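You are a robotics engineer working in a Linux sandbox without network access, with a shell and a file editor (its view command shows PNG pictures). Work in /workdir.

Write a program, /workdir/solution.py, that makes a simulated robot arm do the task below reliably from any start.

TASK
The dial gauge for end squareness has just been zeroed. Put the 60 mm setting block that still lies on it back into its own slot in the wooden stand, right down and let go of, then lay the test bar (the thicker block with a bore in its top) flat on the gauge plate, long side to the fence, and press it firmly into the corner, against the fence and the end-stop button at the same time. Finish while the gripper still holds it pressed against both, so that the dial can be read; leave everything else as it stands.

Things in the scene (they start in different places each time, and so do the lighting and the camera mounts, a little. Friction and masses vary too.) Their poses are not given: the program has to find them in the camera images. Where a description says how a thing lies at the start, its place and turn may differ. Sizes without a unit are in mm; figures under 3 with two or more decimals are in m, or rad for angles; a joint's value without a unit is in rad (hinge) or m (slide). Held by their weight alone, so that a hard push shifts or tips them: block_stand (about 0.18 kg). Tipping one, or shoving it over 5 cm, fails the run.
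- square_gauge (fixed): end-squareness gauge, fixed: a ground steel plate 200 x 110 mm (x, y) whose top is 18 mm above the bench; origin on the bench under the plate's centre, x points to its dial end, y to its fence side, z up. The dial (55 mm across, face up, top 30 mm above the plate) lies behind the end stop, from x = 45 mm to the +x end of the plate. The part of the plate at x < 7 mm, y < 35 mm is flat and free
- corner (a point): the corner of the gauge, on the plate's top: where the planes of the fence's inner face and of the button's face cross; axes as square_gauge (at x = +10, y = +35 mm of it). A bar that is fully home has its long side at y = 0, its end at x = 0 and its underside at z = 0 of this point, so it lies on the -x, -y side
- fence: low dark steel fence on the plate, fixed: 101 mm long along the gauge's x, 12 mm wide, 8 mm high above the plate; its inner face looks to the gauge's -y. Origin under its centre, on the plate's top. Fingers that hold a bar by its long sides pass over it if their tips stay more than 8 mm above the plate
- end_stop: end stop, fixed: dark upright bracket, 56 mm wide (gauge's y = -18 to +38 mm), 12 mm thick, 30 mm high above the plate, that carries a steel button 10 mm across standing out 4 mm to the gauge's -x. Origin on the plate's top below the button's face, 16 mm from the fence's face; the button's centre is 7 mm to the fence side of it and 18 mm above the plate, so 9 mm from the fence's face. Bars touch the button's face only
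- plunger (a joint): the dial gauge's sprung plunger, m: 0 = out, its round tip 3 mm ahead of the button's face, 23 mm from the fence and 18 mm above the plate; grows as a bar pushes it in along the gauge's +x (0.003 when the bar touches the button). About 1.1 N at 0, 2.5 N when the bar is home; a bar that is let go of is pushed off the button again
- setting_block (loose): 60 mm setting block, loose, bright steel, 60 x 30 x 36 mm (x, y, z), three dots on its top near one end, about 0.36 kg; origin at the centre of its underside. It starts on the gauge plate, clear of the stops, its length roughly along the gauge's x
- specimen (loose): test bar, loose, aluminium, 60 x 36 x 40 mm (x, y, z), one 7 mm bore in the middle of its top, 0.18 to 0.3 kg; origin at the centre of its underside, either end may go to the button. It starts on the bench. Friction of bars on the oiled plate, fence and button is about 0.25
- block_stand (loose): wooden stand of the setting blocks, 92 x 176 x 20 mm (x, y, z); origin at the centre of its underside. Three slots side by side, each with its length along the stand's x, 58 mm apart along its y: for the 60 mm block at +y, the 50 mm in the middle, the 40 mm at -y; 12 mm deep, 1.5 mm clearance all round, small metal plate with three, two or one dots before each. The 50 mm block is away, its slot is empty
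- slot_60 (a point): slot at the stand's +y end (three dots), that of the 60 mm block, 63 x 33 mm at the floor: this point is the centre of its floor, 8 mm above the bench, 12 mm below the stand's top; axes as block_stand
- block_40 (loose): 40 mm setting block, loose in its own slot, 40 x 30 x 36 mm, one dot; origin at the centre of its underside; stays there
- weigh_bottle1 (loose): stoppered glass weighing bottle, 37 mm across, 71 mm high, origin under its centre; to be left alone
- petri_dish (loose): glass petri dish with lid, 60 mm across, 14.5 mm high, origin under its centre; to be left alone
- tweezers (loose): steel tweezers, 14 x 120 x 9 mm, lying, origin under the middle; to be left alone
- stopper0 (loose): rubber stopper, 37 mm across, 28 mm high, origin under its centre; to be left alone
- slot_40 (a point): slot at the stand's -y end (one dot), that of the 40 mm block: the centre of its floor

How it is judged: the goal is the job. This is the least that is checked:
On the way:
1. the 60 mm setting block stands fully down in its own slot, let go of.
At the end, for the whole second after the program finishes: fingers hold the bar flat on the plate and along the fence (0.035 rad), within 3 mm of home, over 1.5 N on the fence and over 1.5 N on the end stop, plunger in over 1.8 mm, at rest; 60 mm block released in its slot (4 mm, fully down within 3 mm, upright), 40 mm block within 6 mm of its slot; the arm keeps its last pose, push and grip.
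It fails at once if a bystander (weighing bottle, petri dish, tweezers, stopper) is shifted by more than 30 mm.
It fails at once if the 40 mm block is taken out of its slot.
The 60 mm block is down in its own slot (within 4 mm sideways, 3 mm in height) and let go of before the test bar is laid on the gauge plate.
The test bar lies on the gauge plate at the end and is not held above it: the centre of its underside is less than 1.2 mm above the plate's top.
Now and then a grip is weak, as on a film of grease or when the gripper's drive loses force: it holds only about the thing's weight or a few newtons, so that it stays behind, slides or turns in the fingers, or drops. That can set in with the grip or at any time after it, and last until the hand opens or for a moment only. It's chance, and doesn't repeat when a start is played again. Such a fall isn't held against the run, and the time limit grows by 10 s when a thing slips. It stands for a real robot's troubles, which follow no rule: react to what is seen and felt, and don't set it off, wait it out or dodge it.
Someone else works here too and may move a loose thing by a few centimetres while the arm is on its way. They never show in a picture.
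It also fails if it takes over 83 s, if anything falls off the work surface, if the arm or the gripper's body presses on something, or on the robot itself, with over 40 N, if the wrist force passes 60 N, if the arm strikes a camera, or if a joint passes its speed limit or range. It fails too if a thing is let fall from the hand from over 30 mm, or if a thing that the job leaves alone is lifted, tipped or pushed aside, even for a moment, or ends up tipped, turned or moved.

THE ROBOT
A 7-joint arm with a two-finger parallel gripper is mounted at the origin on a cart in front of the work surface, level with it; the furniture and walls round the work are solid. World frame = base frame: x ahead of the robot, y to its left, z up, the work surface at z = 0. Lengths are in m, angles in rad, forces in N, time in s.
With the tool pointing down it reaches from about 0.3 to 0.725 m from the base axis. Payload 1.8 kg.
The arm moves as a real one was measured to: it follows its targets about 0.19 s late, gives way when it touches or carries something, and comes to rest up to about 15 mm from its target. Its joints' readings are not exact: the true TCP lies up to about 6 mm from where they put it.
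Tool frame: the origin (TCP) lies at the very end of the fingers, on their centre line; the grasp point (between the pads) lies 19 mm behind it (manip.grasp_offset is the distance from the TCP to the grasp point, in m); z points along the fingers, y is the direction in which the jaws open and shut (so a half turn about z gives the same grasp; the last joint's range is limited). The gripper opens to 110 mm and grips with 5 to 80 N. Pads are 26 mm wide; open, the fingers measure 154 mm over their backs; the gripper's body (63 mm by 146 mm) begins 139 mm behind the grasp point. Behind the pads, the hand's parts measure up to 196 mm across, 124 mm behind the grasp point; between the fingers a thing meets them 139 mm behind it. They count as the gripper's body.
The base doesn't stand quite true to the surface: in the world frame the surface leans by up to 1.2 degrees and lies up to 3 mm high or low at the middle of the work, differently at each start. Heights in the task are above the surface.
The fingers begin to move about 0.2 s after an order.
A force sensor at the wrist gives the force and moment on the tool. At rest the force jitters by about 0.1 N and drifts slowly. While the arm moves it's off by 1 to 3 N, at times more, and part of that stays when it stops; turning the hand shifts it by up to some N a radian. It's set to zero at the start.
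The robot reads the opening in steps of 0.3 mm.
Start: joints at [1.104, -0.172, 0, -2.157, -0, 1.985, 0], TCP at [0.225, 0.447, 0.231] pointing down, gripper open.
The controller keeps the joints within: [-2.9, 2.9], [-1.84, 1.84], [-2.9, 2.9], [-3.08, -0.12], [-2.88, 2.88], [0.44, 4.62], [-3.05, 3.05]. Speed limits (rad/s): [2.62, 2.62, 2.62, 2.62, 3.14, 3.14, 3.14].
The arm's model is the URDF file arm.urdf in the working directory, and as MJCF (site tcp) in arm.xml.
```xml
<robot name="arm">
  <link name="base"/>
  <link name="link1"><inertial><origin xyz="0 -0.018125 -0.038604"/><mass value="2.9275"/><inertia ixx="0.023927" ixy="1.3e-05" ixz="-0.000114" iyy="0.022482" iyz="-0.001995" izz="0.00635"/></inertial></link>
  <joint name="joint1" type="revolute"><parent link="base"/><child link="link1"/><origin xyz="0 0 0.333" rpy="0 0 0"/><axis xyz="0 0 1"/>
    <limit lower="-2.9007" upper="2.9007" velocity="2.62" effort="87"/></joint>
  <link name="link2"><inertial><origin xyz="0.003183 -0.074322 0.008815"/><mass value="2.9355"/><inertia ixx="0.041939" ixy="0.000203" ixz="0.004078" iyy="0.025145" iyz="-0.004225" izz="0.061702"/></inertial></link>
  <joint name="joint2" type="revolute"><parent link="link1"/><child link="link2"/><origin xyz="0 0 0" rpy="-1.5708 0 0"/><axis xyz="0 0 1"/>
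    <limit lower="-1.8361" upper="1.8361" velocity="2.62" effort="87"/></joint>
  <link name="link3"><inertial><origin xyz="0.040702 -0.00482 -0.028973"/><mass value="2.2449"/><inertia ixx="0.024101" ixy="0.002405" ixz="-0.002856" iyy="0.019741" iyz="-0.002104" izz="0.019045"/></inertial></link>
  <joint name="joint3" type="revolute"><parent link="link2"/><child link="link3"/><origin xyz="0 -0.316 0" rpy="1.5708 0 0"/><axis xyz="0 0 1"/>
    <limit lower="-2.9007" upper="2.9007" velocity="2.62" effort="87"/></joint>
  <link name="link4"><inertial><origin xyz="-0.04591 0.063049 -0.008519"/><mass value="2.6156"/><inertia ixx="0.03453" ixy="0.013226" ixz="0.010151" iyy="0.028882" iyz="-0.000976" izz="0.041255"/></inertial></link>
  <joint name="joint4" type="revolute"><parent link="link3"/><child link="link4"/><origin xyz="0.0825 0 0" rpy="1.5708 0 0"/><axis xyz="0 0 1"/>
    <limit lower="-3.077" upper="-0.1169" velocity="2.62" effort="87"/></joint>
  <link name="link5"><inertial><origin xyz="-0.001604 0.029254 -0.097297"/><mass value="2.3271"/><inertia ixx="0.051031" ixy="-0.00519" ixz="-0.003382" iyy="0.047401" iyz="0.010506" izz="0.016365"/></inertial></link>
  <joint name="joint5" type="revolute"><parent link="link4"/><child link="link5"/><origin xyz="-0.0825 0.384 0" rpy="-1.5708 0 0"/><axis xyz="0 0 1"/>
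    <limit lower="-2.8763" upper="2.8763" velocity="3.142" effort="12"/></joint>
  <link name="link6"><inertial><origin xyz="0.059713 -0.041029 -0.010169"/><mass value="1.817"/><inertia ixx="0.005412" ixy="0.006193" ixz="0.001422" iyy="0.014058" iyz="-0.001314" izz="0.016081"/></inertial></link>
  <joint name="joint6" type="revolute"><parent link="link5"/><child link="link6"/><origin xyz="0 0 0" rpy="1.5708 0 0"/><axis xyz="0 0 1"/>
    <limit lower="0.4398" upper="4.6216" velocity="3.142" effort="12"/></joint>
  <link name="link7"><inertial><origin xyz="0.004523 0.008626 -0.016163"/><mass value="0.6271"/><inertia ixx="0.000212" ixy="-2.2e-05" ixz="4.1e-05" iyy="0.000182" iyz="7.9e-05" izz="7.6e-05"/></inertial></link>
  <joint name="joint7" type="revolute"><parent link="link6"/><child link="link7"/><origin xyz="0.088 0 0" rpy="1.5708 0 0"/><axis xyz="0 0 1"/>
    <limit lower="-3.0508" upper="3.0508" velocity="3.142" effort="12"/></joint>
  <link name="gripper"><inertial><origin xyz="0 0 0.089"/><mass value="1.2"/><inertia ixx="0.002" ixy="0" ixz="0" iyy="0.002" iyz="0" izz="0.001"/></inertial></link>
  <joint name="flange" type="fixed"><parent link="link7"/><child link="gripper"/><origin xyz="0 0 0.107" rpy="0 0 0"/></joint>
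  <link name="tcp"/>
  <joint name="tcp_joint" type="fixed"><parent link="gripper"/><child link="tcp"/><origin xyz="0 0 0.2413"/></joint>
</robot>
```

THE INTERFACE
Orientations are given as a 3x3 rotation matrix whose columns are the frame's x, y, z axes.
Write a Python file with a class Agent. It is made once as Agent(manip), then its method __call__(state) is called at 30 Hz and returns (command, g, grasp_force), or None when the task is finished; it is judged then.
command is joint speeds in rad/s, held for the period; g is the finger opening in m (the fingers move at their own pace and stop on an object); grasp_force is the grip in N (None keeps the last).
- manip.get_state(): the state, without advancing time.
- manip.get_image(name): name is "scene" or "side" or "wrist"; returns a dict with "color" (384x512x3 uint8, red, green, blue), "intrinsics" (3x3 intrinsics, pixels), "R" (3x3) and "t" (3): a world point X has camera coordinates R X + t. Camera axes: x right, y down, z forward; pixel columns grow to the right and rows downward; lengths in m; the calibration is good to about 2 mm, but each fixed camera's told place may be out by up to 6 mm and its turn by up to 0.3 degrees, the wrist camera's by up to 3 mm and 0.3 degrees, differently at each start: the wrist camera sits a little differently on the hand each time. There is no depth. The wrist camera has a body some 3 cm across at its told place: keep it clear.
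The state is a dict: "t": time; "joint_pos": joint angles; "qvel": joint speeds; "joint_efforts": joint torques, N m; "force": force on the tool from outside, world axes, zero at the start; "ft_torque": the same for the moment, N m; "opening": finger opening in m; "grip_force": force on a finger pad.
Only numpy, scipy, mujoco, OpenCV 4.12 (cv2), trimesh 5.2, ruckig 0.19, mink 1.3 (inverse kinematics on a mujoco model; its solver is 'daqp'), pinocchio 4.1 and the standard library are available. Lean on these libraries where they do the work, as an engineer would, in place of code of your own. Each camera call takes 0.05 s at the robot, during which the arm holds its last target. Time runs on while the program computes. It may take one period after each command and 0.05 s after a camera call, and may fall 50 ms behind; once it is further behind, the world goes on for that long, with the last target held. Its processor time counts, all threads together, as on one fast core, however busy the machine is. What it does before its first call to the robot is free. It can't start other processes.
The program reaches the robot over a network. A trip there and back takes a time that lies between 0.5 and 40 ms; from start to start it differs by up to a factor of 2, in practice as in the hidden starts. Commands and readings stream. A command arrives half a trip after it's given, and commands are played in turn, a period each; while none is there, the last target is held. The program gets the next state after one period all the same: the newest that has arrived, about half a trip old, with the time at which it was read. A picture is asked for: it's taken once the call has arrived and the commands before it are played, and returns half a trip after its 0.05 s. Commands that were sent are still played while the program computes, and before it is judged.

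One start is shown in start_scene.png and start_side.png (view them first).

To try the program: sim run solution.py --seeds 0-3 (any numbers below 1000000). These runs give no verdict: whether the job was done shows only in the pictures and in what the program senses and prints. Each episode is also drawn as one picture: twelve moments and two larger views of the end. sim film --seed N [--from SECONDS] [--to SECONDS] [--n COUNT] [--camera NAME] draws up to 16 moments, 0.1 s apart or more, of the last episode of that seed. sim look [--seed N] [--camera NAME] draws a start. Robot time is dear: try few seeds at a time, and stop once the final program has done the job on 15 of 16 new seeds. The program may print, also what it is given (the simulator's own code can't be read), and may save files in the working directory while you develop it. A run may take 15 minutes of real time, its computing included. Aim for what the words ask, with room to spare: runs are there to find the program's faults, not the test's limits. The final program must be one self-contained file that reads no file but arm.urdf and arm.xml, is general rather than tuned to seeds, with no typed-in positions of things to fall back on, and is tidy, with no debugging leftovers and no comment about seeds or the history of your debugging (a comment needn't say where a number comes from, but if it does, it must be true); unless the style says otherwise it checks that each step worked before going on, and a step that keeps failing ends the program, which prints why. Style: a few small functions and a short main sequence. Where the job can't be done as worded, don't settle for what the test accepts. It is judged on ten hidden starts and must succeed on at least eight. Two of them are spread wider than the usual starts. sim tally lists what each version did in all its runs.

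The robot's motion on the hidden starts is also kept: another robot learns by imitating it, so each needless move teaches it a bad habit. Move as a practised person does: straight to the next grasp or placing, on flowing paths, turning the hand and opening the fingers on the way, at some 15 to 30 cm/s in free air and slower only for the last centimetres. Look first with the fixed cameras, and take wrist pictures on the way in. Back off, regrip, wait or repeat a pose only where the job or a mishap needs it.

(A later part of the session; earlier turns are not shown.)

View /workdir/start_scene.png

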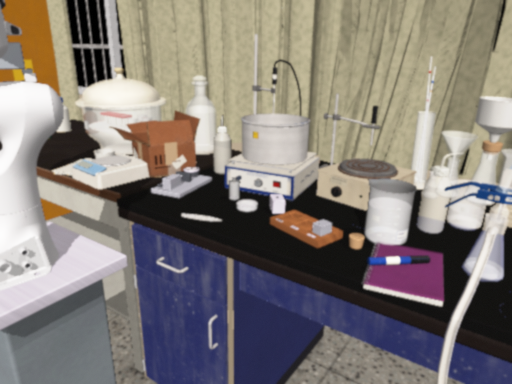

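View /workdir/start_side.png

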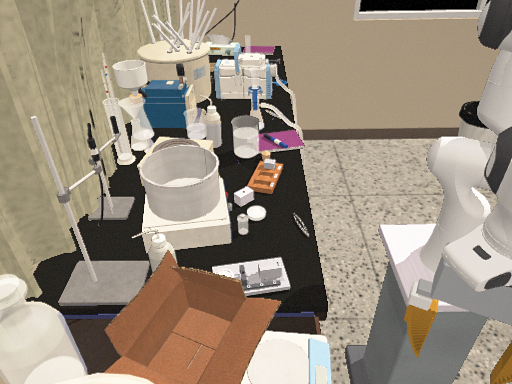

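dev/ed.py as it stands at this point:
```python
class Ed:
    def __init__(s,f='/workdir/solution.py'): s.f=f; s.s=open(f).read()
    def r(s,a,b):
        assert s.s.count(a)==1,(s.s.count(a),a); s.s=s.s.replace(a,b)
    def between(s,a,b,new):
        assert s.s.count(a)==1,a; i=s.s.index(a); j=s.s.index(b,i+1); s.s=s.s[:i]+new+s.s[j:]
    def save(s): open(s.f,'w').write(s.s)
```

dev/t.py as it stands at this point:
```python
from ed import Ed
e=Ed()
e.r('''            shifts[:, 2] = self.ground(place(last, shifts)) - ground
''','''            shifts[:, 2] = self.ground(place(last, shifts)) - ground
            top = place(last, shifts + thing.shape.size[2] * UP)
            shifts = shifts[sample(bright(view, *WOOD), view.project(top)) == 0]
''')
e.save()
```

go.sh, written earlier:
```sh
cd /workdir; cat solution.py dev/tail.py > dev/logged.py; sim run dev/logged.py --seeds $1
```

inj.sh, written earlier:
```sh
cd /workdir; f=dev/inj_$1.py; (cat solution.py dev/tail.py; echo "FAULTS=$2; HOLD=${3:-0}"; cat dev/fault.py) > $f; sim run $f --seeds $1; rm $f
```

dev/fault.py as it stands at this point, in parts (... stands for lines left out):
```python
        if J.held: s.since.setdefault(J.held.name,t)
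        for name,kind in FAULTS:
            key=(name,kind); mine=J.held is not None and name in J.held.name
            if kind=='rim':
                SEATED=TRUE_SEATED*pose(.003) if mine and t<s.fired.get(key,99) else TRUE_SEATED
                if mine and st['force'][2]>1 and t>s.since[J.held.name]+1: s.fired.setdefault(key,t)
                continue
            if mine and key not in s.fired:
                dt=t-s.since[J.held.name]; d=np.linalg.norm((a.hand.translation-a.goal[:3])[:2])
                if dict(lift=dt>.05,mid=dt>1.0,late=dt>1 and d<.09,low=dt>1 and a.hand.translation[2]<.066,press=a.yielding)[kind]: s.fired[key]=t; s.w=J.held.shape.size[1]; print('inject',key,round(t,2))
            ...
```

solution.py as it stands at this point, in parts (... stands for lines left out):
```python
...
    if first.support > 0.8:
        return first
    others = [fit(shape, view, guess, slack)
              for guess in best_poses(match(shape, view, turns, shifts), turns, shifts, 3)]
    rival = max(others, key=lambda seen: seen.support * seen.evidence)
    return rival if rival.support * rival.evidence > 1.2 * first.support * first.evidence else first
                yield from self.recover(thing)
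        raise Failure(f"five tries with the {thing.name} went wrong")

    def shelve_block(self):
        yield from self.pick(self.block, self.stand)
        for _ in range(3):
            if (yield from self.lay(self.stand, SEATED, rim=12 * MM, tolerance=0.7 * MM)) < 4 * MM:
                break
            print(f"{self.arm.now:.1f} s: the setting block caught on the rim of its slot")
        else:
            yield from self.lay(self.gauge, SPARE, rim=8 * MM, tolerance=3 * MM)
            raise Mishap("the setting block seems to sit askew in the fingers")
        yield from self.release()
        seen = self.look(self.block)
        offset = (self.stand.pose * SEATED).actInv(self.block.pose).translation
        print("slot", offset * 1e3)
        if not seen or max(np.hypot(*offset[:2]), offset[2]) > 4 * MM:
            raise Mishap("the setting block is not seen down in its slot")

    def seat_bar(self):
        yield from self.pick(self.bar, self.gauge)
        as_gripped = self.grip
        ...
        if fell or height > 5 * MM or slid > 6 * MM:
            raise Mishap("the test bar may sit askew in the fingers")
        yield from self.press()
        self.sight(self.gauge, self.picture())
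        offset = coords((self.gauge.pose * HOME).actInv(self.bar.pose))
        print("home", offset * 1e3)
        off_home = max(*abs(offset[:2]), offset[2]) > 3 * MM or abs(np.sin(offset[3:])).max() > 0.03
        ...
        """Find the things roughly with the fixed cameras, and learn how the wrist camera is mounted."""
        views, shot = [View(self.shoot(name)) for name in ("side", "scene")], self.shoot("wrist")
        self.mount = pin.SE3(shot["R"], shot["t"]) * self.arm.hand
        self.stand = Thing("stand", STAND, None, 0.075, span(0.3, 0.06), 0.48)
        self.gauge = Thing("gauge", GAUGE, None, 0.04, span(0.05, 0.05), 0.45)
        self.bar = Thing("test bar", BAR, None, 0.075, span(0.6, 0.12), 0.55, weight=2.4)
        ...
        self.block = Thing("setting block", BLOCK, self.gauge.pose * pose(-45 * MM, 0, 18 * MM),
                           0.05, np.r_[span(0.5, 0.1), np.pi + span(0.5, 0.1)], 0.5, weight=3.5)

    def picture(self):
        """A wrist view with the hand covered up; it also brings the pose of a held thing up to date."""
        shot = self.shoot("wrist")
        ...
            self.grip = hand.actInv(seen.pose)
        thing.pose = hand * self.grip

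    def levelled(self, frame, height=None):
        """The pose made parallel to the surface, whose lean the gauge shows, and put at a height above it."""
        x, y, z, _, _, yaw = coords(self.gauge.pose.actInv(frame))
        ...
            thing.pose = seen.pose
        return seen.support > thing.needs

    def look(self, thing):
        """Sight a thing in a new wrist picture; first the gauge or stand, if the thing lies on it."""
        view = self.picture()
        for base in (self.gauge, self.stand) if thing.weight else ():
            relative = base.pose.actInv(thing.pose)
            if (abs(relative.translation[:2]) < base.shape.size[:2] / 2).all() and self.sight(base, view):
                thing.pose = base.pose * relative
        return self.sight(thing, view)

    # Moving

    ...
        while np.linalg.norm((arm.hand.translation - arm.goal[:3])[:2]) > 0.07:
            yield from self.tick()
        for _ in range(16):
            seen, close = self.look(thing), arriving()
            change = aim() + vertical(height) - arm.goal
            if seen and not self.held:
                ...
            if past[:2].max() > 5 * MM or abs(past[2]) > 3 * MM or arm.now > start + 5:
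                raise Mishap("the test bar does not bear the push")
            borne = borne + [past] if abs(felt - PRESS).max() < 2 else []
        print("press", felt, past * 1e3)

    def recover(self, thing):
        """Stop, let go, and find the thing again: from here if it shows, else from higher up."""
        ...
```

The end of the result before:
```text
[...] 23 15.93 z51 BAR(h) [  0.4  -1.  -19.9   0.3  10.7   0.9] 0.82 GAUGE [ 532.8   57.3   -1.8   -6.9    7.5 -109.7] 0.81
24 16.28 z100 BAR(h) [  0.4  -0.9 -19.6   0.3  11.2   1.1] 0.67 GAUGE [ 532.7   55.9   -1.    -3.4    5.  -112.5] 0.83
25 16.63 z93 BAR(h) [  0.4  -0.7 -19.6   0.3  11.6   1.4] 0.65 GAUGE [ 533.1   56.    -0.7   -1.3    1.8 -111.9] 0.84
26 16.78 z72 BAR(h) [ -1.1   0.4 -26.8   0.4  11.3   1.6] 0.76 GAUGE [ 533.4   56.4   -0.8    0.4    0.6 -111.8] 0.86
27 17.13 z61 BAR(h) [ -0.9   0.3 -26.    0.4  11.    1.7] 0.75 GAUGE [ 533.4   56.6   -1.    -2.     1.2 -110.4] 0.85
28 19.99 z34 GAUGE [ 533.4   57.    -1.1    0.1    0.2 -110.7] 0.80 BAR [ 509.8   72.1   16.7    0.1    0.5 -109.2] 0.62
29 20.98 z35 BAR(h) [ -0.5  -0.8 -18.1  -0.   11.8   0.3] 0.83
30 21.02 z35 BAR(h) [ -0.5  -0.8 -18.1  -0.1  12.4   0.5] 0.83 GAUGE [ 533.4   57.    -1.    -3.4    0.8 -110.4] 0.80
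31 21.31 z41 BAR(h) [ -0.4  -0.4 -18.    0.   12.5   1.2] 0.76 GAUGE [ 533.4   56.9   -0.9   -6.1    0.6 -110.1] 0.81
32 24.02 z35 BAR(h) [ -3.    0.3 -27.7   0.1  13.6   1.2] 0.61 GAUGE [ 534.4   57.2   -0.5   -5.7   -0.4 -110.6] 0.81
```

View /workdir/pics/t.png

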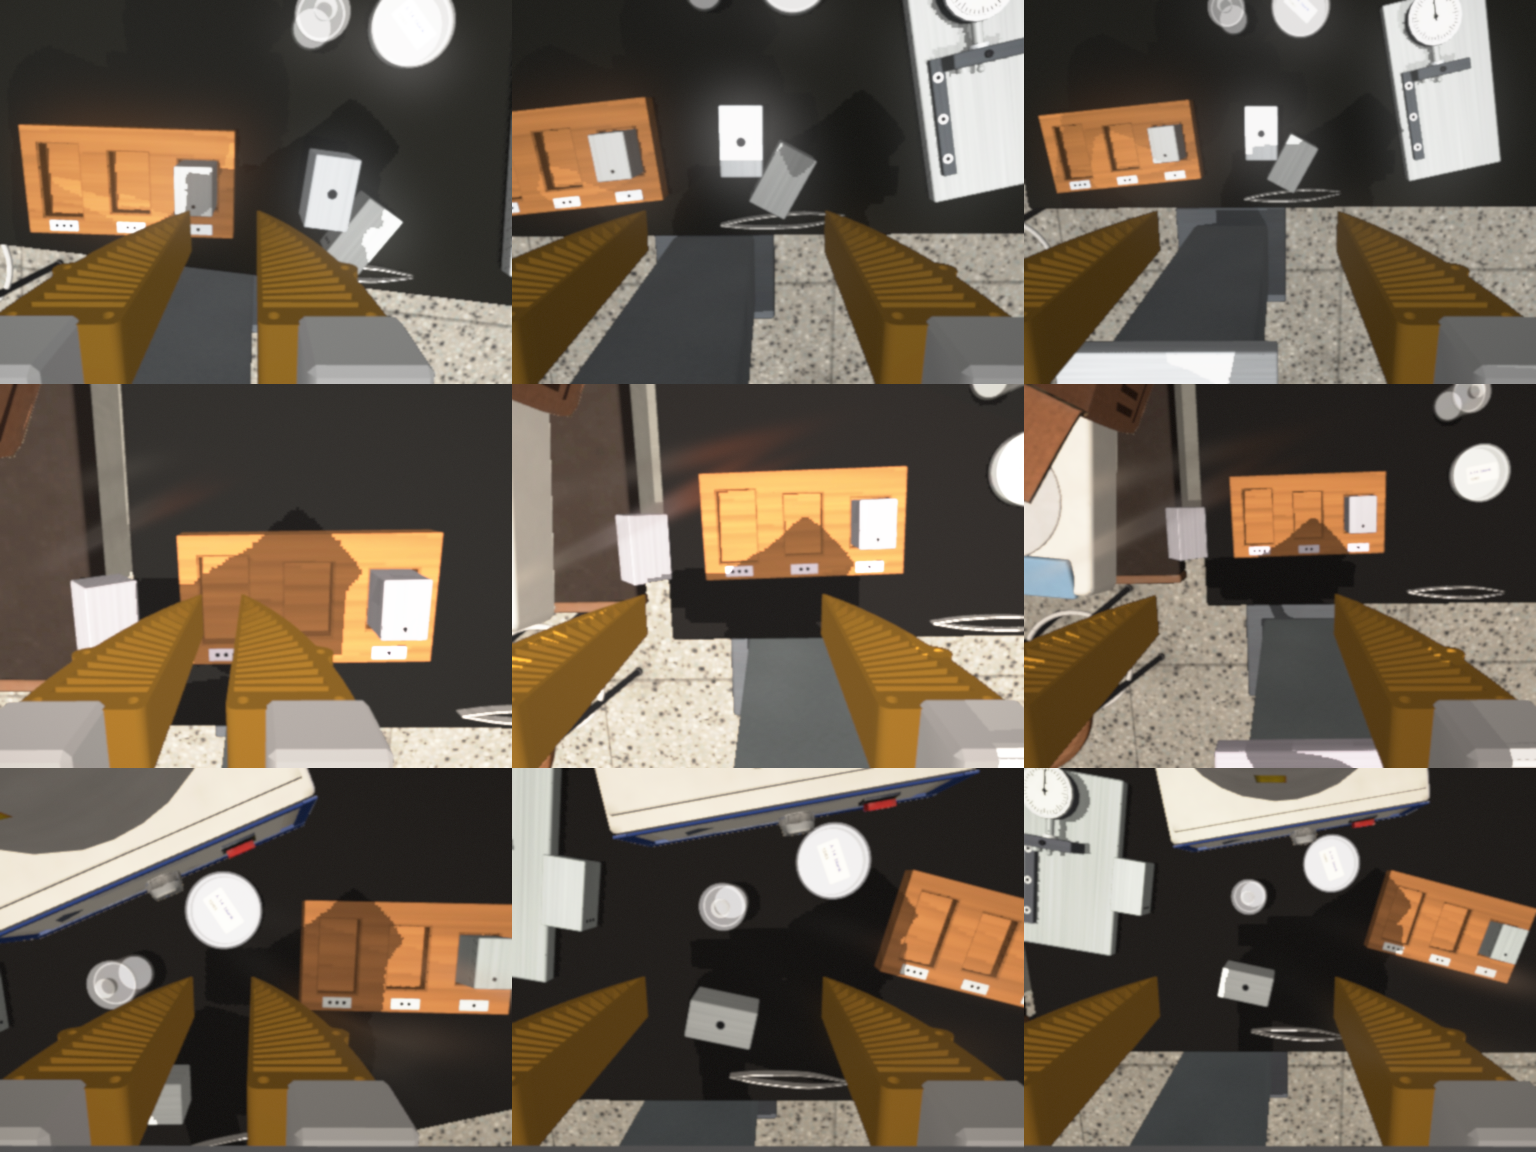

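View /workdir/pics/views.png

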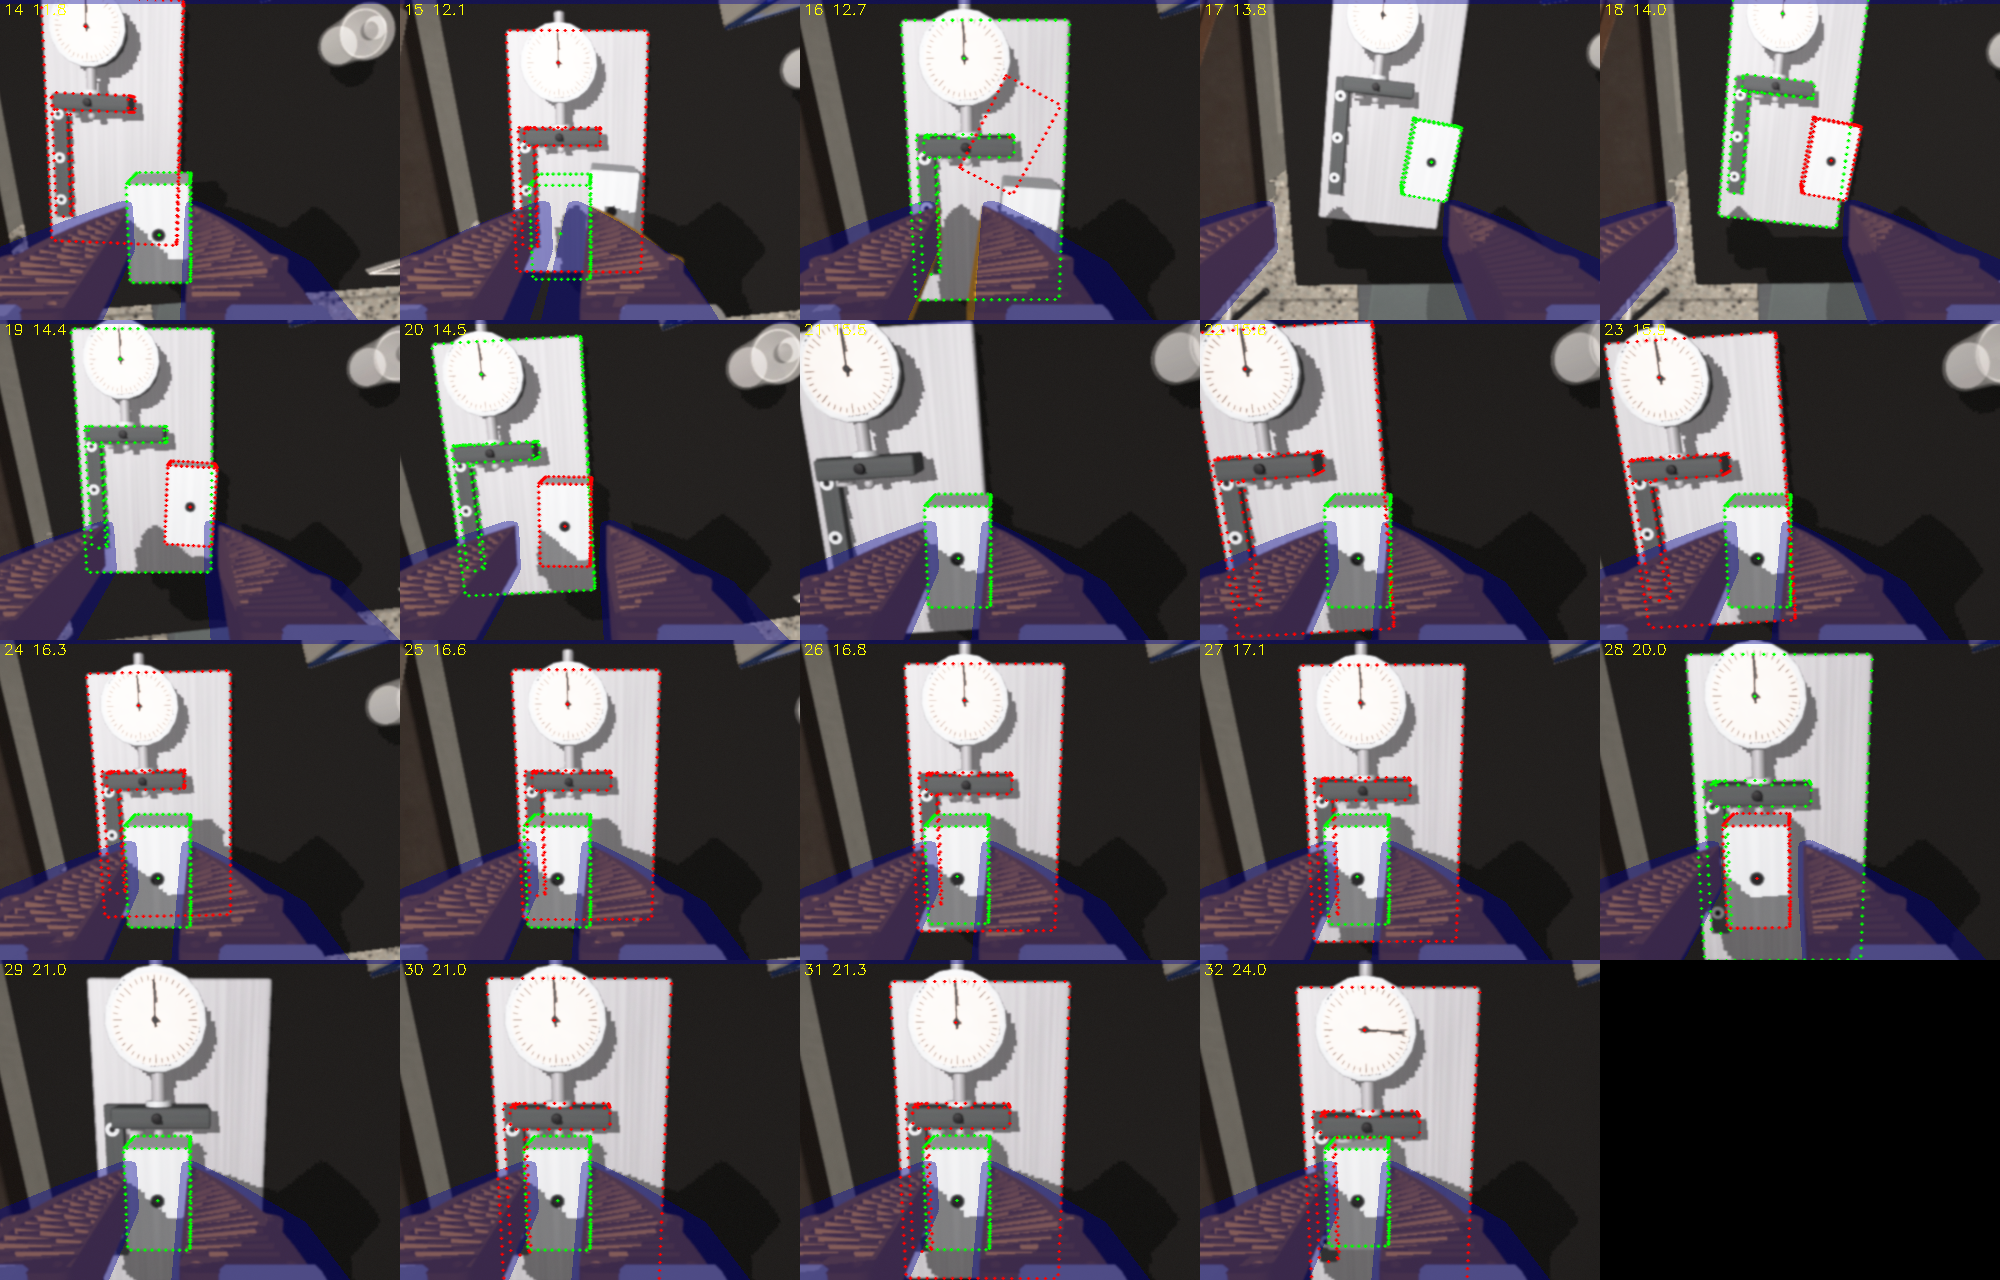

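```bash
cd /workdir; cat > dev/t.py <<'E'
from ed import Ed
e=Ed()
e.between("    def picture(","    def levelled",'''    def picture(self, just_gripped=False):
        """A wrist view with the hand covered up; it also brings the pose of a held thing up to date."""
        shot = self.shoot("wrist")
        view, hand = View(shot), pin.SE3(shot["R"], shot["t"]).actInv(self.mount)
        for side in (1, -1):
            view.cover(place(hand, (FINGER + [0, self.arm.state["opening"] / 2, 0]) * [1, side, 1]), 5)
        if self.held:
            self.check_grip(view, hand, just_gripped)
            view.cover(place(self.held.pose, self.held.shape.corners), 5)
        return view

    def check_grip(self, view, hand, just_gripped):
        """Closing fingers shift a thing sideways; after that it can only slide along them, and its dots with it."""
        thing, expected = self.held, hand * self.grip
        if just_gripped:
            shifts, slack = grid(span(0.01, 0.002), span(0.004, 0.002), [0]), [0.005, 0.003, 0.0005]
        else:
            shifts, slack = grid(span(0.016, 0.002), [0], np.arange(-0.016, 0.005, 0.002)), [0.005, 0.0003, 0.001]
        slack += [0.001, 0.002, 0.002]
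        seen = fit(thing.shape, view, expected, slack)
        moved = view.project(place(seen.pose, thing.shape.dots)) - view.project(place(expected, thing.shape.dots))
        if seen.support < SEEN_IN_HAND or abs(moved).max() > 1.5:
            seen = find(thing.shape, view, expected, [expected], shifts @ hand.rotation.T, slack)
        if seen.support > SEEN_IN_HAND:
            self.grip = hand.actInv(seen.pose)
        thing.pose, thing.support = hand * self.grip, seen.support

''')
e.r("        self.picture()\n        arm.push","        self.picture(just_gripped=True)\n        arm.push")
e.r("turns, shifts, 3)]","turns, shifts, 4)]")
e.r("span(0.3, 0.06), 0.48","span(0.3, 0.06), 0.47")
e.r("    def look(self, thing):","    def look(self, thing, reach=None):")
e.r("        return self.sight(thing, view)\n","        return self.sight(thing, view, reach)\n")
e.r("self.look(thing), arriving()","self.look(thing, thing.reach + 0.03 * misses), arriving()")
e.between("    def shelve_block(","    def seat_bar",'''    def shelve_block(self):
        if self.block.support > 0.75 and self.block_in_slot():      # it fell right into place
            return
        yield from self.pick(self.block, self.stand)
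        for _ in range(3):
            height = yield from self.lay(self.stand, SEATED, rim=12 * MM, tolerance=0.7 * MM)
            if abs(height) < 4 * MM:
                break
            print(f"{self.arm.now:.1f} s: the setting block missed its slot")
        else:
            yield from self.lay(self.gauge, SPARE, rim=8 * MM, tolerance=3 * MM)
            raise Mishap("the setting block may sit askew in the fingers")
        yield from self.release()
        if not (self.look(self.block) and self.block_in_slot()):
            raise Mishap("the setting block is not seen down in its slot")

''')
e.between("        offset = coords((self.gauge.pose * HOME)","    # Seeing",'''        if not self.bar_in_corner():
            raise Mishap("the test bar is not seen square in the corner")

    def block_in_slot(self):
        x, y, z, _, _, yaw = coords((self.stand.pose * SEATED).actInv(self.block.pose))
        return np.hypot(x, y) < 3.5 * MM and z < 3 * MM and abs(np.sin(yaw)) < 0.08

    def bar_in_corner(self):
        x, y, z, *angles = coords((self.gauge.pose * HOME).actInv(self.bar.pose))
        return self.bar.support > SEEN_IN_HAND and max(abs(x), abs(y), z) < 3 * MM and abs(np.sin(angles)).max() < 0.03

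''')
e.r('''        print("press", felt, past * 1e3)\n''','')
e.save()
open('/workdir/dev/tail.py','a').write('''
_in_slot, _in_corner = Job.block_in_slot, Job.bar_in_corner
def _a(s):
    print('slot', coords((s.stand.pose * SEATED).actInv(s.block.pose)) * 1e3, round(s.block.support, 2)); return _in_slot(s)
def _b(s):
    print('home', coords((s.gauge.pose * HOME).actInv(s.bar.pose)) * 1e3, round(s.bar.support, 2), 'felt', (s.unloaded - s.arm.state['force']) @ s.gauge.pose.rotation); return _in_corner(s)
Job.block_in_slot, Job.bar_in_corner = _a, _b
_check = Job.check_grip
def _c(s, view, hand, jg):
    n = len(LOG['finds']); _check(s, view, hand, jg); del LOG['finds'][n:]
    LOG['finds'].append(dict(shot=len(LOG['shots']) - 1, name='BAR' if s.held is s.bar else 'BLOCK', T=s.held.pose.homogeneous, support=s.held.support, clear=np.packbits(view.clear), slack=[0]))
Job.check_grip = _c
''')
e=Ed('/workdir/dev/fault.py')
e.between("            if kind=='rim':","            if mine and key not",'''            if kind.startswith('rim'): continue
''')
e.s+='''
_lay=Job.lay; N=[sum(int(k[3:]) for n,k in FAULTS if k.startswith('rim'))]
def lay(s,base,where,**k):
    if base is s.stand and N[0]>0: N[0]-=1; where=where*pose(.003); print('inject rim')
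    return (yield from _lay(s,base,where,**k))
Job.lay=lay
'''
e.save()
E
python3 dev/t.py; sed -n '/^# -* arm/,$p' solution.py
```

```bash
cd /workdir; sleep 1; sh dev/inj.sh 102 "[('block','rim1')]" | grep -v drawn; sh dev/inj.sh 124 "[('block','rim3')]"  | grep -v drawn; sh dev/go.sh 122,125 | grep -v drawn
```

```text
# ---------------------------------------------------------------- arm

FLIP = pose(roll=np.pi)                 # tool frame to hand frame: z up, x towards the wrist camera
STEERED = [0, 1, 3, 4, 5, 6]            # joint 3 stays put
LAG = 0.085                             # delay that is left once the damping is fed forward
# The arm's own servo (a joint spring and one at the flange) and its friction, fitted to its torque readings.
JOINT_SPRING, FLANGE_SPRING = np.diag([40, 30, 50, 25, 35, 25, 10]), np.repeat([400, 15], 3)
JOINT_DAMPER, FLANGE_DAMPER = np.diag([4, 6, 5, 5, 3, 2, 1]), np.repeat([37, 2], 3)
FRICTION = np.array([0.66, 1.1, 0, 0.92, 1.16, 0.62, 0.4])
BIAS = np.array([-0.22, -0.52, -0.25, 0.42, 0.05, 0.06, 0])


def vertical(height):
    return np.array([0, 0, height, 0, 0, 0], float)


def duration(change):
    """Time that a stroke of this size takes."""
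    distance = np.linalg.norm(change[:3])
    return max(0.25 + 1.2 * np.sqrt(distance) + 3.4 * distance, 0.3 + 0.8 * abs(change[3:]).max())


class Arm:
    """Makes the hand follow a sum of strokes in x, y, z, roll, pitch and yaw."""

    def __init__(self, state):
        self.model = pin.buildModelFromUrdf("arm.urdf")
        self.data = self.model.createData()
        self.steady_force = state["force"]
        self.sense(state)
        self.joints = self.target = state["joint_pos"].copy()
        self.goal, self.strokes = coords(self.hand), []
        self.trim, self.sliding = np.zeros(7), np.zeros(7)
        self.push = np.zeros(3)         # force that the hand is to exert
        self.yielding = False           # leave the hand's place to the push, and steer only its turn
        self.opening = state["opening"]

    def sense(self, state):
        self.state, self.now, self.hand = state, state["t"], self.forward(state["joint_pos"])
        self.steady_force = 0.75 * self.steady_force + 0.25 * state["force"]

    def forward(self, joints):
        pin.framesForwardKinematics(self.model, self.data, joints)
        return self.data.oMf[self.model.getFrameId("tcp")] * FLIP

    def jacobian(self, joints, frame="tcp"):
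        return pin.computeFrameJacobian(self.model, self.data, joints, self.model.getFrameId(frame),
                                        pin.LOCAL_WORLD_ALIGNED)

    def correction(self, joints, wanted, mask=1.0):
        """Joint change that takes the hand to the wanted coordinates."""
        hand = self.forward(joints)
        error = np.r_[wanted[:3] - hand.translation, pin.log3(pose(*wanted).rotation @ hand.rotation.T)]
        return np.insert(np.linalg.solve(self.jacobian(joints)[:, STEERED], error * mask), 2, 0)

    def reference(self, time):
        wanted = self.goal.copy()
        for start, length, change in self.strokes:
            u = min(max((time - start) / length, 0), 1)
            wanted -= change * (1 - u**3 * (10 - 15 * u + 6 * u * u))
        return wanted

    def stroke(self, change, length, delay=0.0):
        self.strokes = [s for s in self.strokes if s[0] + s[1] > self.now - 1]
        self.strokes.append((self.now + delay, length, change))
        self.goal = self.goal + change

    def time_left(self):
        return max([start + length - self.now for start, length, _ in self.strokes], default=0.0)

    def move(self, goal, length=0.0):
        """Blend a move to the goal into whatever is under way."""
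        change = goal - self.goal
        self.stroke(change, length or duration(change))

    def travel(self, goal, height):
        """To the height, across and down to the goal in one arc; a short way is not worth the climb."""
        across = goal - self.goal
        across[2] = 0
        top = max(goal[2], height if np.linalg.norm(across[:2]) > 0.05 else self.goal[2])
        across[2] = min(top - self.goal[2], 0)
        rise, fall = vertical(max(top - self.goal[2], 0)), vertical(goal[2] - top)
        start = 0.3 * duration(rise) if rise[2] > 5 * MM else 0.0
        wrist_turn = np.arctan2(goal[1], goal[0]) - np.arctan2(self.goal[1], self.goal[0]) - across[5]
        length = max(duration(across), 0.2 + 1.05 * abs(wrist_turn))
        self.stroke(rise, duration(rise))
        self.stroke(across, length, start)
        self.stroke(fall, max(duration(fall), 0.35 * length), start + 0.68 * length)

    def halt(self, length=0.3):
        """Drop all strokes and brake smoothly."""
        here = self.reference(self.now)
        change = (self.reference(self.now + DT) - self.reference(self.now - DT)) / (2 * DT) * 2 * length / 1.875
        self.goal, self.strokes = here + change / 2, [(self.now - length, 2 * length, change)]

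    def command(self):
        """Joint speeds that put the servo's target where it yields the torques which the motion needs."""
        path = []
        for ahead in range(3):
            wanted, joints = self.reference(self.now + ahead * DT), self.joints
            for _ in range(2):
                joints = joints + self.correction(joints, wanted)
            path.append(joints)
        before, self.joints, after = path
        if (self.joints < self.model.lowerPositionLimit + 0.03).any() or \
                (self.joints > self.model.upperPositionLimit - 0.03).any():
            raise Failure("the move would take a joint to the end of its range")
        speed, acceleration = (after - before) / (2 * DT), (after - 2 * self.joints + before) / DT**2
        error = self.correction(self.state["joint_pos"], self.reference(self.now - LAG),
                                [0, 0, 0, 1, 1, 1] if self.yielding else [1, 1, 1, 0.7, 0.7, 1])
        flange = self.jacobian(self.joints, "gripper")
        spring = JOINT_SPRING + flange.T * FLANGE_SPRING @ flange
        damper = JOINT_DAMPER + flange.T * FLANGE_DAMPER @ flange
        self.trim = self.trim + 2.6 * DT * spring @ np.clip(error, -0.006, 0.006) / (1 + speed @ speed / 0.08**2)
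        self.sliding += 0.6 * (np.tanh((speed + 6 * error) / 0.004) - self.sliding)
        torque = (pin.crba(self.model, self.data, self.joints) @ acceleration + damper @ speed + BIAS + self.trim
                  + 0.85 * FRICTION * self.sliding + self.jacobian(self.joints)[:3].T @ self.push)
        target = self.joints + np.linalg.solve(spring, torque) + 0.35 * error
        speeds = (target - self.target) / DT
        speeds /= max(abs(speeds).max() / 1.8, 1)
        self.target = self.target + speeds * DT
        return speeds


# ---------------------------------------------------------------- the job

GRIP_FORCE = 60.0
PAD_GIVE = 2.3 * MM                     # the opening reads this much less than a gripped thing's width
TIP_HEIGHT = 18.5 * MM                  # finger tips above a held thing's underside: clear of fence and stand
CLEAR_HEIGHT = 88 * MM                  # passes over the weighing bottle
SLOT = pose(0, 58 * MM, 8 * MM)         # in the stand
SEATED = SLOT * pose(-0.5 * MM, -0.3 * MM, -1.5 * MM)   # a block midway between the slot's walls, as the camera sees it
SPARE = pose(-50 * MM, -5 * MM, 18 * MM)    # free place on the gauge plate
HOME = pose(-20 * MM, 17 * MM, 18 * MM)     # the bar in the gauge's corner
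LANDING = pose(-7 * MM, -3.5 * MM) * HOME   # clear of plunger and fence
PRESS = np.array([12.0, 10.0, -6.0])    # on end stop, fence and plate
SEEN_IN_HAND = 0.45                     # least support for a sighting of the held thing
HALF_TURN = pose(yaw=np.pi)
FINGER = np.array([(x, y, z) for y, z in [(0, 0), (4, 0), (24, 38), (46, 87), (50, 175), (0, 175)]
                   for x in (-14, 14)]) * MM


@dataclass
class Thing:
    name: str
    shape: Shape
    pose: pin.SE3
    reach: float                        # how far from the last known place a search looks
    yaws: np.ndarray                    # turns from the last known pose that a search tries
    needs: float                        # least support for a sighting
    weight: float = 0.0                 # of the things that get carried
    support: float = 0.0                # in the last picture
    fell: bool = False                  # and so may not be lying flat


def forwards(*hands):
    """Coordinates of that one of some equivalent hand poses which has the camera away from the robot."""
    return min(map(coords, hands), key=lambda c: abs(c[5]))


class Job:
    def __init__(self, manip, arm):
        self.manip, self.arm = manip, arm
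        self.held = self.grip = None    # the thing in the hand, and its pose in the hand frame

    def run(self):
        self.survey()
        yield
        yield from self.persist(self.shelve_block, self.block)
        yield from self.persist(self.seat_bar, self.bar)

    def persist(self, step, thing):
        for tries_left in reversed(range(5)):
            try:
                return (yield from step())
            except Mishap as mishap:
                print(f"{self.arm.now:.1f} s: {mishap}")
            if tries_left:
                yield from self.recover(thing)
        raise Failure(f"five tries with the {thing.name} went wrong")

    def shelve_block(self):
        if self.block.support > 0.75 and self.block_in_slot():      # it fell right into place
            return
        yield from self.pick(self.block, self.stand)
        for _ in range(3):
            height = yield from self.lay(self.stand, SEATED, rim=12 * MM, tolerance=0.7 * MM)
            if abs(height) < 4 * MM:
                break
            print(f"{self.arm.now:.1f} s: the setting block missed its slot")
        else:
            yield from self.lay(self.gauge, SPARE, rim=8 * MM, tolerance=3 * MM)
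            raise Mishap("the setting block may sit askew in the fingers")
        yield from self.release()
        if not (self.look(self.block) and self.block_in_slot()):
            raise Mishap("the setting block is not seen down in its slot")

    def seat_bar(self):
        yield from self.pick(self.bar, self.gauge)
        as_gripped = self.grip
        height = yield from self.lay(self.gauge, LANDING, rim=8 * MM, tolerance=1.8 * MM)
        slid = np.linalg.norm(as_gripped.translation - self.grip.translation)
        fell, self.bar.fell = self.bar.fell, False
        if fell or height > 5 * MM or slid > 6 * MM:
            raise Mishap("the test bar may sit askew in the fingers")
        yield from self.press()
        self.sight(self.gauge, self.picture())
        if not self.bar_in_corner():
            raise Mishap("the test bar is not seen square in the corner")

    def block_in_slot(self):
        x, y, z, _, _, yaw = coords((self.stand.pose * SEATED).actInv(self.block.pose))
        return np.hypot(x, y) < 3.5 * MM and z < 3 * MM and abs(np.sin(yaw)) < 0.08

    def bar_in_corner(self):
        x, y, z, *angles = coords((self.gauge.pose * HOME).actInv(self.bar.pose))
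        return self.bar.support > SEEN_IN_HAND and max(abs(x), abs(y), z) < 3 * MM and abs(np.sin(angles)).max() < 0.03

    # Seeing

    def shoot(self, camera):
        shot = self.manip.get_image(camera)
        self.arm.sense(self.manip.get_state())
        return shot

    def survey(self):
        """Find the things roughly with the fixed cameras, and learn how the wrist camera is mounted."""
        views, shot = [View(self.shoot(name)) for name in ("side", "scene")], self.shoot("wrist")
        self.mount = pin.SE3(shot["R"], shot["t"]) * self.arm.hand
        self.stand = Thing("stand", STAND, None, 0.075, span(0.3, 0.06), 0.47)
        self.gauge = Thing("gauge", GAUGE, None, 0.04, span(0.05, 0.05), 0.45)
        self.bar = Thing("test bar", BAR, None, 0.075, span(0.6, 0.12), 0.55, weight=2.4)
        for thing, yaws, colours in [(self.stand, span(1.2, 0.08), WOOD), (self.gauge, span(1.2, 0.08), ()),
                                     (self.bar, span(1.6, 0.2), METAL)]:
            thing.pose, support = spot(thing.shape, *views, yaws, colours)
            if support < 0.35:
                raise Failure(f"the fixed cameras do not show the {thing.name}")
            for view in views:
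                view.cover(place(thing.pose, thing.shape.corners), 1)
        self.block = Thing("setting block", BLOCK, self.gauge.pose * pose(-45 * MM, 0, 18 * MM),
                           0.05, np.r_[span(0.5, 0.1), np.pi + span(0.5, 0.1)], 0.5, weight=3.5)

    def picture(self, just_gripped=False):
        """A wrist view with the hand covered up; it also brings the pose of a held thing up to date."""
        shot = self.shoot("wrist")
        view, hand = View(shot), pin.SE3(shot["R"], shot["t"]).actInv(self.mount)
        for side in (1, -1):
            view.cover(place(hand, (FINGER + [0, self.arm.state["opening"] / 2, 0]) * [1, side, 1]), 5)
        if self.held:
            self.check_grip(view, hand, just_gripped)
            view.cover(place(self.held.pose, self.held.shape.corners), 5)
        return view

    def check_grip(self, view, hand, just_gripped):
        """Closing fingers shift a thing sideways; after that it can only slide along them, and its dots with it."""
        thing, expected = self.held, hand * self.grip
        if just_gripped:
            shifts, slack = grid(span(0.01, 0.002), span(0.004, 0.002), [0]), [0.005, 0.003, 0.0005]
        else:
            shifts, slack = grid(span(0.016, 0.002), [0], np.arange(-0.016, 0.005, 0.002)), [0.005, 0.0003, 0.001]
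        slack += [0.001, 0.002, 0.002]
        seen = fit(thing.shape, view, expected, slack)
        moved = view.project(place(seen.pose, thing.shape.dots)) - view.project(place(expected, thing.shape.dots))
        if seen.support < SEEN_IN_HAND or abs(moved).max() > 1.5:
            seen = find(thing.shape, view, expected, [expected], shifts @ hand.rotation.T, slack)
        if seen.support > SEEN_IN_HAND:
            self.grip = hand.actInv(seen.pose)
        thing.pose, thing.support = hand * self.grip, seen.support

    def levelled(self, frame, height=None):
        """The pose made parallel to the surface, whose lean the gauge shows, and put at a height above it."""
        x, y, z, _, _, yaw = coords(self.gauge.pose.actInv(frame))
        return self.gauge.pose * pose(x, y, z if height is None else height, yaw=yaw)

    def ground(self, points):
        """Height above the bench of what a thing would rest on at each of the points."""
        on_gauge, on_stand = (place(thing.pose.inverse(), points)[:, :2] for thing in (self.gauge, self.stand))
        return np.select([(abs(on_gauge) < GAUGE.size[:2] / 2).all(1),
                          (abs(on_stand - SLOT.translation[:2]) < 4 * MM).all(1),
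                          (abs(on_stand) < STAND.size[:2] / 2).all(1)],
                         [GAUGE.size[2], SLOT.translation[2], STAND.size[2]])

    def sight(self, thing, view, reach=None, yaws=None):
        """Update a thing's pose from a wrist view, though it may have been moved; False if it is not seen."""
        last = self.levelled(thing.pose)
        ticks = span(reach or thing.reach, 0.003)
        shifts = grid(ticks, ticks, [0])
        shifts = shifts[np.linalg.norm(shifts, axis=1) <= ticks[-1]]
        tilt = 0.005 if thing is self.gauge else 0.002
        slack = [0.01, 0.01, 0.003, tilt, tilt, 0.1]
        if thing.weight:
            ground = self.ground(last.translation[None])[0]
            shifts[:, 2] = self.ground(place(last, shifts)) - ground
            top = place(last, shifts + thing.shape.size[2] * UP)
            shifts = shifts[sample(bright(view, *WOOD), view.project(top)) == 0]
            if ground == GAUGE.size[2]:
                last = self.levelled(last, ground)
            if ground:                  # on the plate or in the slot, the lower edges hardly show the height
                slack[2] = 0.0003
        turns = [last * pose(yaw=yaw) for yaw in (thing.yaws if yaws is None else yaws)]
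        seen = find(thing.shape, view, last, turns, shifts @ last.rotation.T, slack)
        thing.support = seen.support
        if seen.support > thing.needs:
            thing.pose = seen.pose
        return seen.support > thing.needs

    def look(self, thing, reach=None):
        """Sight a thing in a new wrist picture; first the gauge or stand, if the thing lies on it."""
        view = self.picture()
        for base in (self.gauge, self.stand) if thing.weight else ():
            relative = base.pose.actInv(thing.pose)
            if (abs(relative.translation[:2]) < base.shape.size[:2] / 2).all() and self.sight(base, view):
                thing.pose = base.pose * relative
        return self.sight(thing, view, reach)

    # Moving

    def tick(self):
        yield
        if self.held and self.arm.state["opening"] < self.held.shape.size[1] - 8 * MM:
            self.held.fell = True
            raise Mishap(f"the {self.held.name} slipped out of the fingers")

    def wait(self, seconds):
        end = self.arm.now + seconds
        while self.arm.now < end:
            yield from self.tick()

    def hand_for(self, frame):
        """Hand coordinates that put the held thing at the pose, either way round."""
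        return forwards(frame * self.grip.inverse(), frame * HALF_TURN * self.grip.inverse())

    def approach(self, thing, aim, height):
        """Travel to `height` above aim(), which wrist pictures of the thing keep correcting."""
        arm, misses = self.arm, 0

        def arriving():
            return arm.time_left() < 0.4 and np.linalg.norm(arm.hand.translation - arm.goal[:3]) < 25 * MM

        arm.travel(aim() + vertical(height), CLEAR_HEIGHT + (TIP_HEIGHT if self.held else 0))
        while np.linalg.norm((arm.hand.translation - arm.goal[:3])[:2]) > 0.07:
            yield from self.tick()
        for _ in range(16):
            seen, close = self.look(thing, thing.reach + 0.03 * misses), arriving()
            change = aim() + vertical(height) - arm.goal
            if seen and not self.held:
                arm.opening = thing.shape.size[1] + 20 * MM
            misses = 0 if seen else misses + close
            if seen and close and abs(change[:3]).max() < 4 * MM and abs(change[3:]).max() < 0.04:
                return arm.stroke(change, 0.3)
            if misses == 3:
                break
            if seen:
                arm.stroke(change, max(duration(change), arm.time_left() - 0.3))
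            next_look = arm.now + 0.3
            yield from self.wait(0.1)
            while arm.now < next_look and (close or not arriving()):
                yield from self.tick()
        raise (Failure if self.held else Mishap)(f"no steady sight of the {thing.name}")

    def pick(self, thing, destination):
        arm, width = self.arm, thing.shape.size[1]
        # Far out, the hand leans back to keep its camera away from the apparatus at the back of the bench.
        lean = np.clip(3 * (max(thing.pose.translation[0], destination.pose.translation[0]) - 0.53), 0, 0.2)

        def aim():
            tips = self.levelled(thing.pose) * pose(z=TIP_HEIGHT + 10 * MM * lean)
            hand = forwards(tips, tips * HALF_TURN)
            return coords(pose(*hand) * pose(pitch=-lean * np.cos(hand[5])))

        if np.linalg.norm(aim()[:3] - arm.hand.translation) > 12 * MM:
            yield from self.approach(thing, aim, thing.shape.size[2] - TIP_HEIGHT + 18 * MM)
        thing.fell &= thing.support < 0.85      # an outline that fits all round shows that it lies flat
        unloaded = arm.steady_force
        arm.move(aim(), 0.7)
        while arm.time_left() > 0.1:
            yield
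            if arm.state["force"][2] - unloaded[2] > 6:
                raise Mishap(f"a finger came down on something at the {thing.name}")
        arm.opening, deadline = 0.0, arm.now + 1.0
        while arm.state["grip_force"] < 0.8 * GRIP_FORCE and arm.now < deadline:
            yield
        if abs(arm.state["opening"] + PAD_GIVE - width) > 3 * MM:
            raise Mishap(f"the fingers did not close on the long sides of the {thing.name}")
        x, y, z, _, pitch, yaw = coords(arm.hand.actInv(thing.pose))
        self.held, self.grip = thing, pose(x, 0, z, 0, pitch, np.pi * round(yaw / np.pi))
        self.picture(just_gripped=True)
        arm.push = thing.weight * UP

    def lay(self, base, where, rim, tolerance):
        """Carry the held thing to a place on the base, line it up within the tolerance before it passes the
        rim, and lower it until it is felt to rest. Return how far above the place that was."""
        arm = self.arm
        yield from self.approach(base, lambda: self.hand_for(base.pose * where), rim + 13 * MM)
        goal, deadline = self.hand_for(base.pose * where), arm.now + 1.5
        arm.move(goal + vertical(rim + 4 * MM), 0.7)
        while arm.now < deadline and (arm.time_left() > 0.5 or abs(coords(arm.hand) - goal)[:2].max() > tolerance):
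            yield from self.tick()
        self.unloaded, free_trim = arm.steady_force, arm.trim
        arm.move(goal, 0.75)
        arm.stroke(vertical(-9 * MM), 1.3, 0.35)
        while arm.state["force"][2] - self.unloaded[2] < 2.8:
            if arm.time_left() < -0.5:
                raise Mishap(f"nothing is felt under the {self.held.name}")
            if arm.hand.translation[2] > goal[2] + 3 * MM and abs(arm.state["qvel"]).max() > 0.03:
                self.unloaded, free_trim = arm.steady_force, arm.trim
            yield from self.tick()
        arm.halt(0.05)
        arm.stroke(vertical(arm.hand.translation[2] - arm.goal[2]), 0.2)
        arm.trim = free_trim
        return arm.hand.translation[2] - goal[2]

    def release(self):
        arm, deadline = self.arm, self.arm.now + 1.0
        if self.held:
            self.held.pose, self.held = arm.hand * self.grip, None
        arm.opening = arm.state["opening"] + 18 * MM
        arm.push, arm.yielding = np.zeros(3), False
        while arm.state["opening"] < arm.opening - 5 * MM and arm.now < deadline:
            yield

    def press(self):
        """Slide the bar into the corner, and build up the push until both stops bear it with the hand at rest."""
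        arm, axes, start, borne = self.arm, self.gauge.pose.rotation, self.arm.now, []
        home = self.hand_for(self.gauge.pose * HOME)
        home[2] = arm.goal[2]
        arm.move(home, 0.7)
        arm.yielding = True
        while len(borne) < 12 or np.linalg.norm(borne[-1] - borne[-12]) > 0.4 * MM:
            felt = (self.unloaded - arm.state["force"]) @ axes
            wanted = PRESS * np.minimum(arm.now - start + np.array([0, 0, 0.5]), 1)
            arm.push = arm.push + 3 * DT * axes @ (wanted - felt)
            yield from self.tick()
            past = (arm.hand.translation - home[:3]) @ axes
            if past[:2].max() > 5 * MM or abs(past[2]) > 3 * MM or arm.now > start + 5:
                raise Mishap("the test bar does not bear the push")
            borne = borne + [past] if abs(felt - PRESS).max() < 2 else []

    def recover(self, thing):
        """Stop, let go, and find the thing again: from here if it shows, else from higher up."""
        arm = self.arm
        arm.halt()
        if arm.yielding:
            arm.move(coords(arm.hand), 0.2)
        yield from self.release()
        thing.pose = self.levelled(thing.pose, self.ground(thing.pose.translation[None])[0])
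        arm.opening = max(arm.opening, thing.shape.size[1] + 20 * MM)
        yield from self.wait(max(arm.time_left(), 0.2))
        if self.look(thing):
            return
        for height in 0.13, 0.24:
            arm.travel(np.r_[thing.pose.translation[:2] - [0.04, 0], height, 0, 0, 0], CLEAR_HEIGHT)
            while arm.time_left() > 0 or arm.state["opening"] < 0.1:
                if arm.hand.translation[2] > CLEAR_HEIGHT:
                    arm.opening = 0.11
                yield
            if self.sight(thing, self.picture(), reach=height, yaws=span(np.pi, 0.12)):
                return
        raise Failure(f"the {thing.name} is not seen upright anywhere near where it was left")


class Agent:
    def __init__(self, manip):
        self.arm = Arm(manip.get_state())
        self.steps = Job(manip, self.arm).run()

    def __call__(self, state):
        self.arm.sense(state)
        try:
            next(self.steps)
            return self.arm.command(), self.arm.opening, GRIP_FORCE
        except StopIteration:
            print("Done: the setting block is in its slot and the test bar is pressed home.")
        except Failure as failure:
            print(f"Stopped: {failure}.")
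        return None
```

```text
seed 102: ran (31.18 s, 0.73 s of it while the program computed)
  peaks (forces smoothed over 0.04 s; joint_speed as a share of its limit): {'wrist_N': 15.62, 'joint_speed': 0.28}; upsets: ['specimen was moved 26 mm at 2.7 s']
  printed:
    inject rim
    7.2 s: the setting block missed its slot
    10.2 s: nothing is felt under the setting block
    12.8 s: the setting block missed its slot
    13.7 s: the setting block missed its slot
    14.7 s: the setting block missed its slot
    17.3 s: the setting block may sit askew in the fingers
    slot [ -36.29  315.37   12.08    5.82    4.99 -172.41] 0.78
    slot [-0.44 -0.03 -1.32  1.34 -0.37  6.64] 0.78
    home [-0.86  0.45 -1.89  1.62  3.89 -0.33] 0.45 felt [11.67  9.78 -5.78]
    Done: the setting block is in its slot and the test bar is pressed home.
    log 55458
1 run
seed 124: ran (33.33 s, 0.53 s of it while the program computed)
  peaks (forces smoothed over 0.04 s; joint_speed as a share of its limit): {'wrist_N': 15.98, 'joint_speed': 0.54}
  printed:
    inject rim
    10.6 s: the setting block missed its slot
    inject rim
    11.6 s: the setting block missed its slot
    inject rim
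    12.6 s: the setting block missed its slot
    16.9 s: the setting block may sit askew in the fingers
    slot [ -21.9  -576.29    5.15    6.7     3.58   92.7 ] 0.75
    slot [ 0.33 -0.8  -1.52  2.99  0.39  0.06] 0.83
    home [ 0.03  0.26 -0.26  1.53 -2.35 -3.27] 0.75 felt [11.89  9.77 -6.01]
    Done: the setting block is in its slot and the test bar is pressed home.
    log 33511
1 run
seed 122: ran (16.78 s, 0.49 s of it while the program computed)
  peaks (forces smoothed over 0.04 s; joint_speed as a share of its limit): {'wrist_N': 15.59, 'joint_speed': 0.55}; upsets: ['specimen was moved 25 mm at 3.3 s']
  printed:
    slot [-0.05 -0.69 -1.56  1.71 -0.33 -3.93] 0.77
    home [ 0.3  -0.03  0.46  2.82  4.02 -3.52] 0.74 felt [11.66  9.85 -5.86]
    Done: the setting block is in its slot and the test bar is pressed home.
    log 53137
seed 125: ran (16.56 s, 0.43 s of it while the program computed)
  peaks (forces smoothed over 0.04 s; joint_speed as a share of its limit): {'wrist_N': 15.8, 'joint_speed': 0.38}; upsets: ['specimen was moved 32 mm at 2.7 s']
  printed:
    slot [  0.48  -1.64  -0.49  -0.75  -0.6  -30.47] 0.8
    home [-0.26 -0.06 -1.41  0.55 -0.64 -1.47] 0.73 felt [12.16  9.75 -6.21]
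    Done: the setting block is in its slot and the test bar is pressed home.
    log 32878
2 run
```

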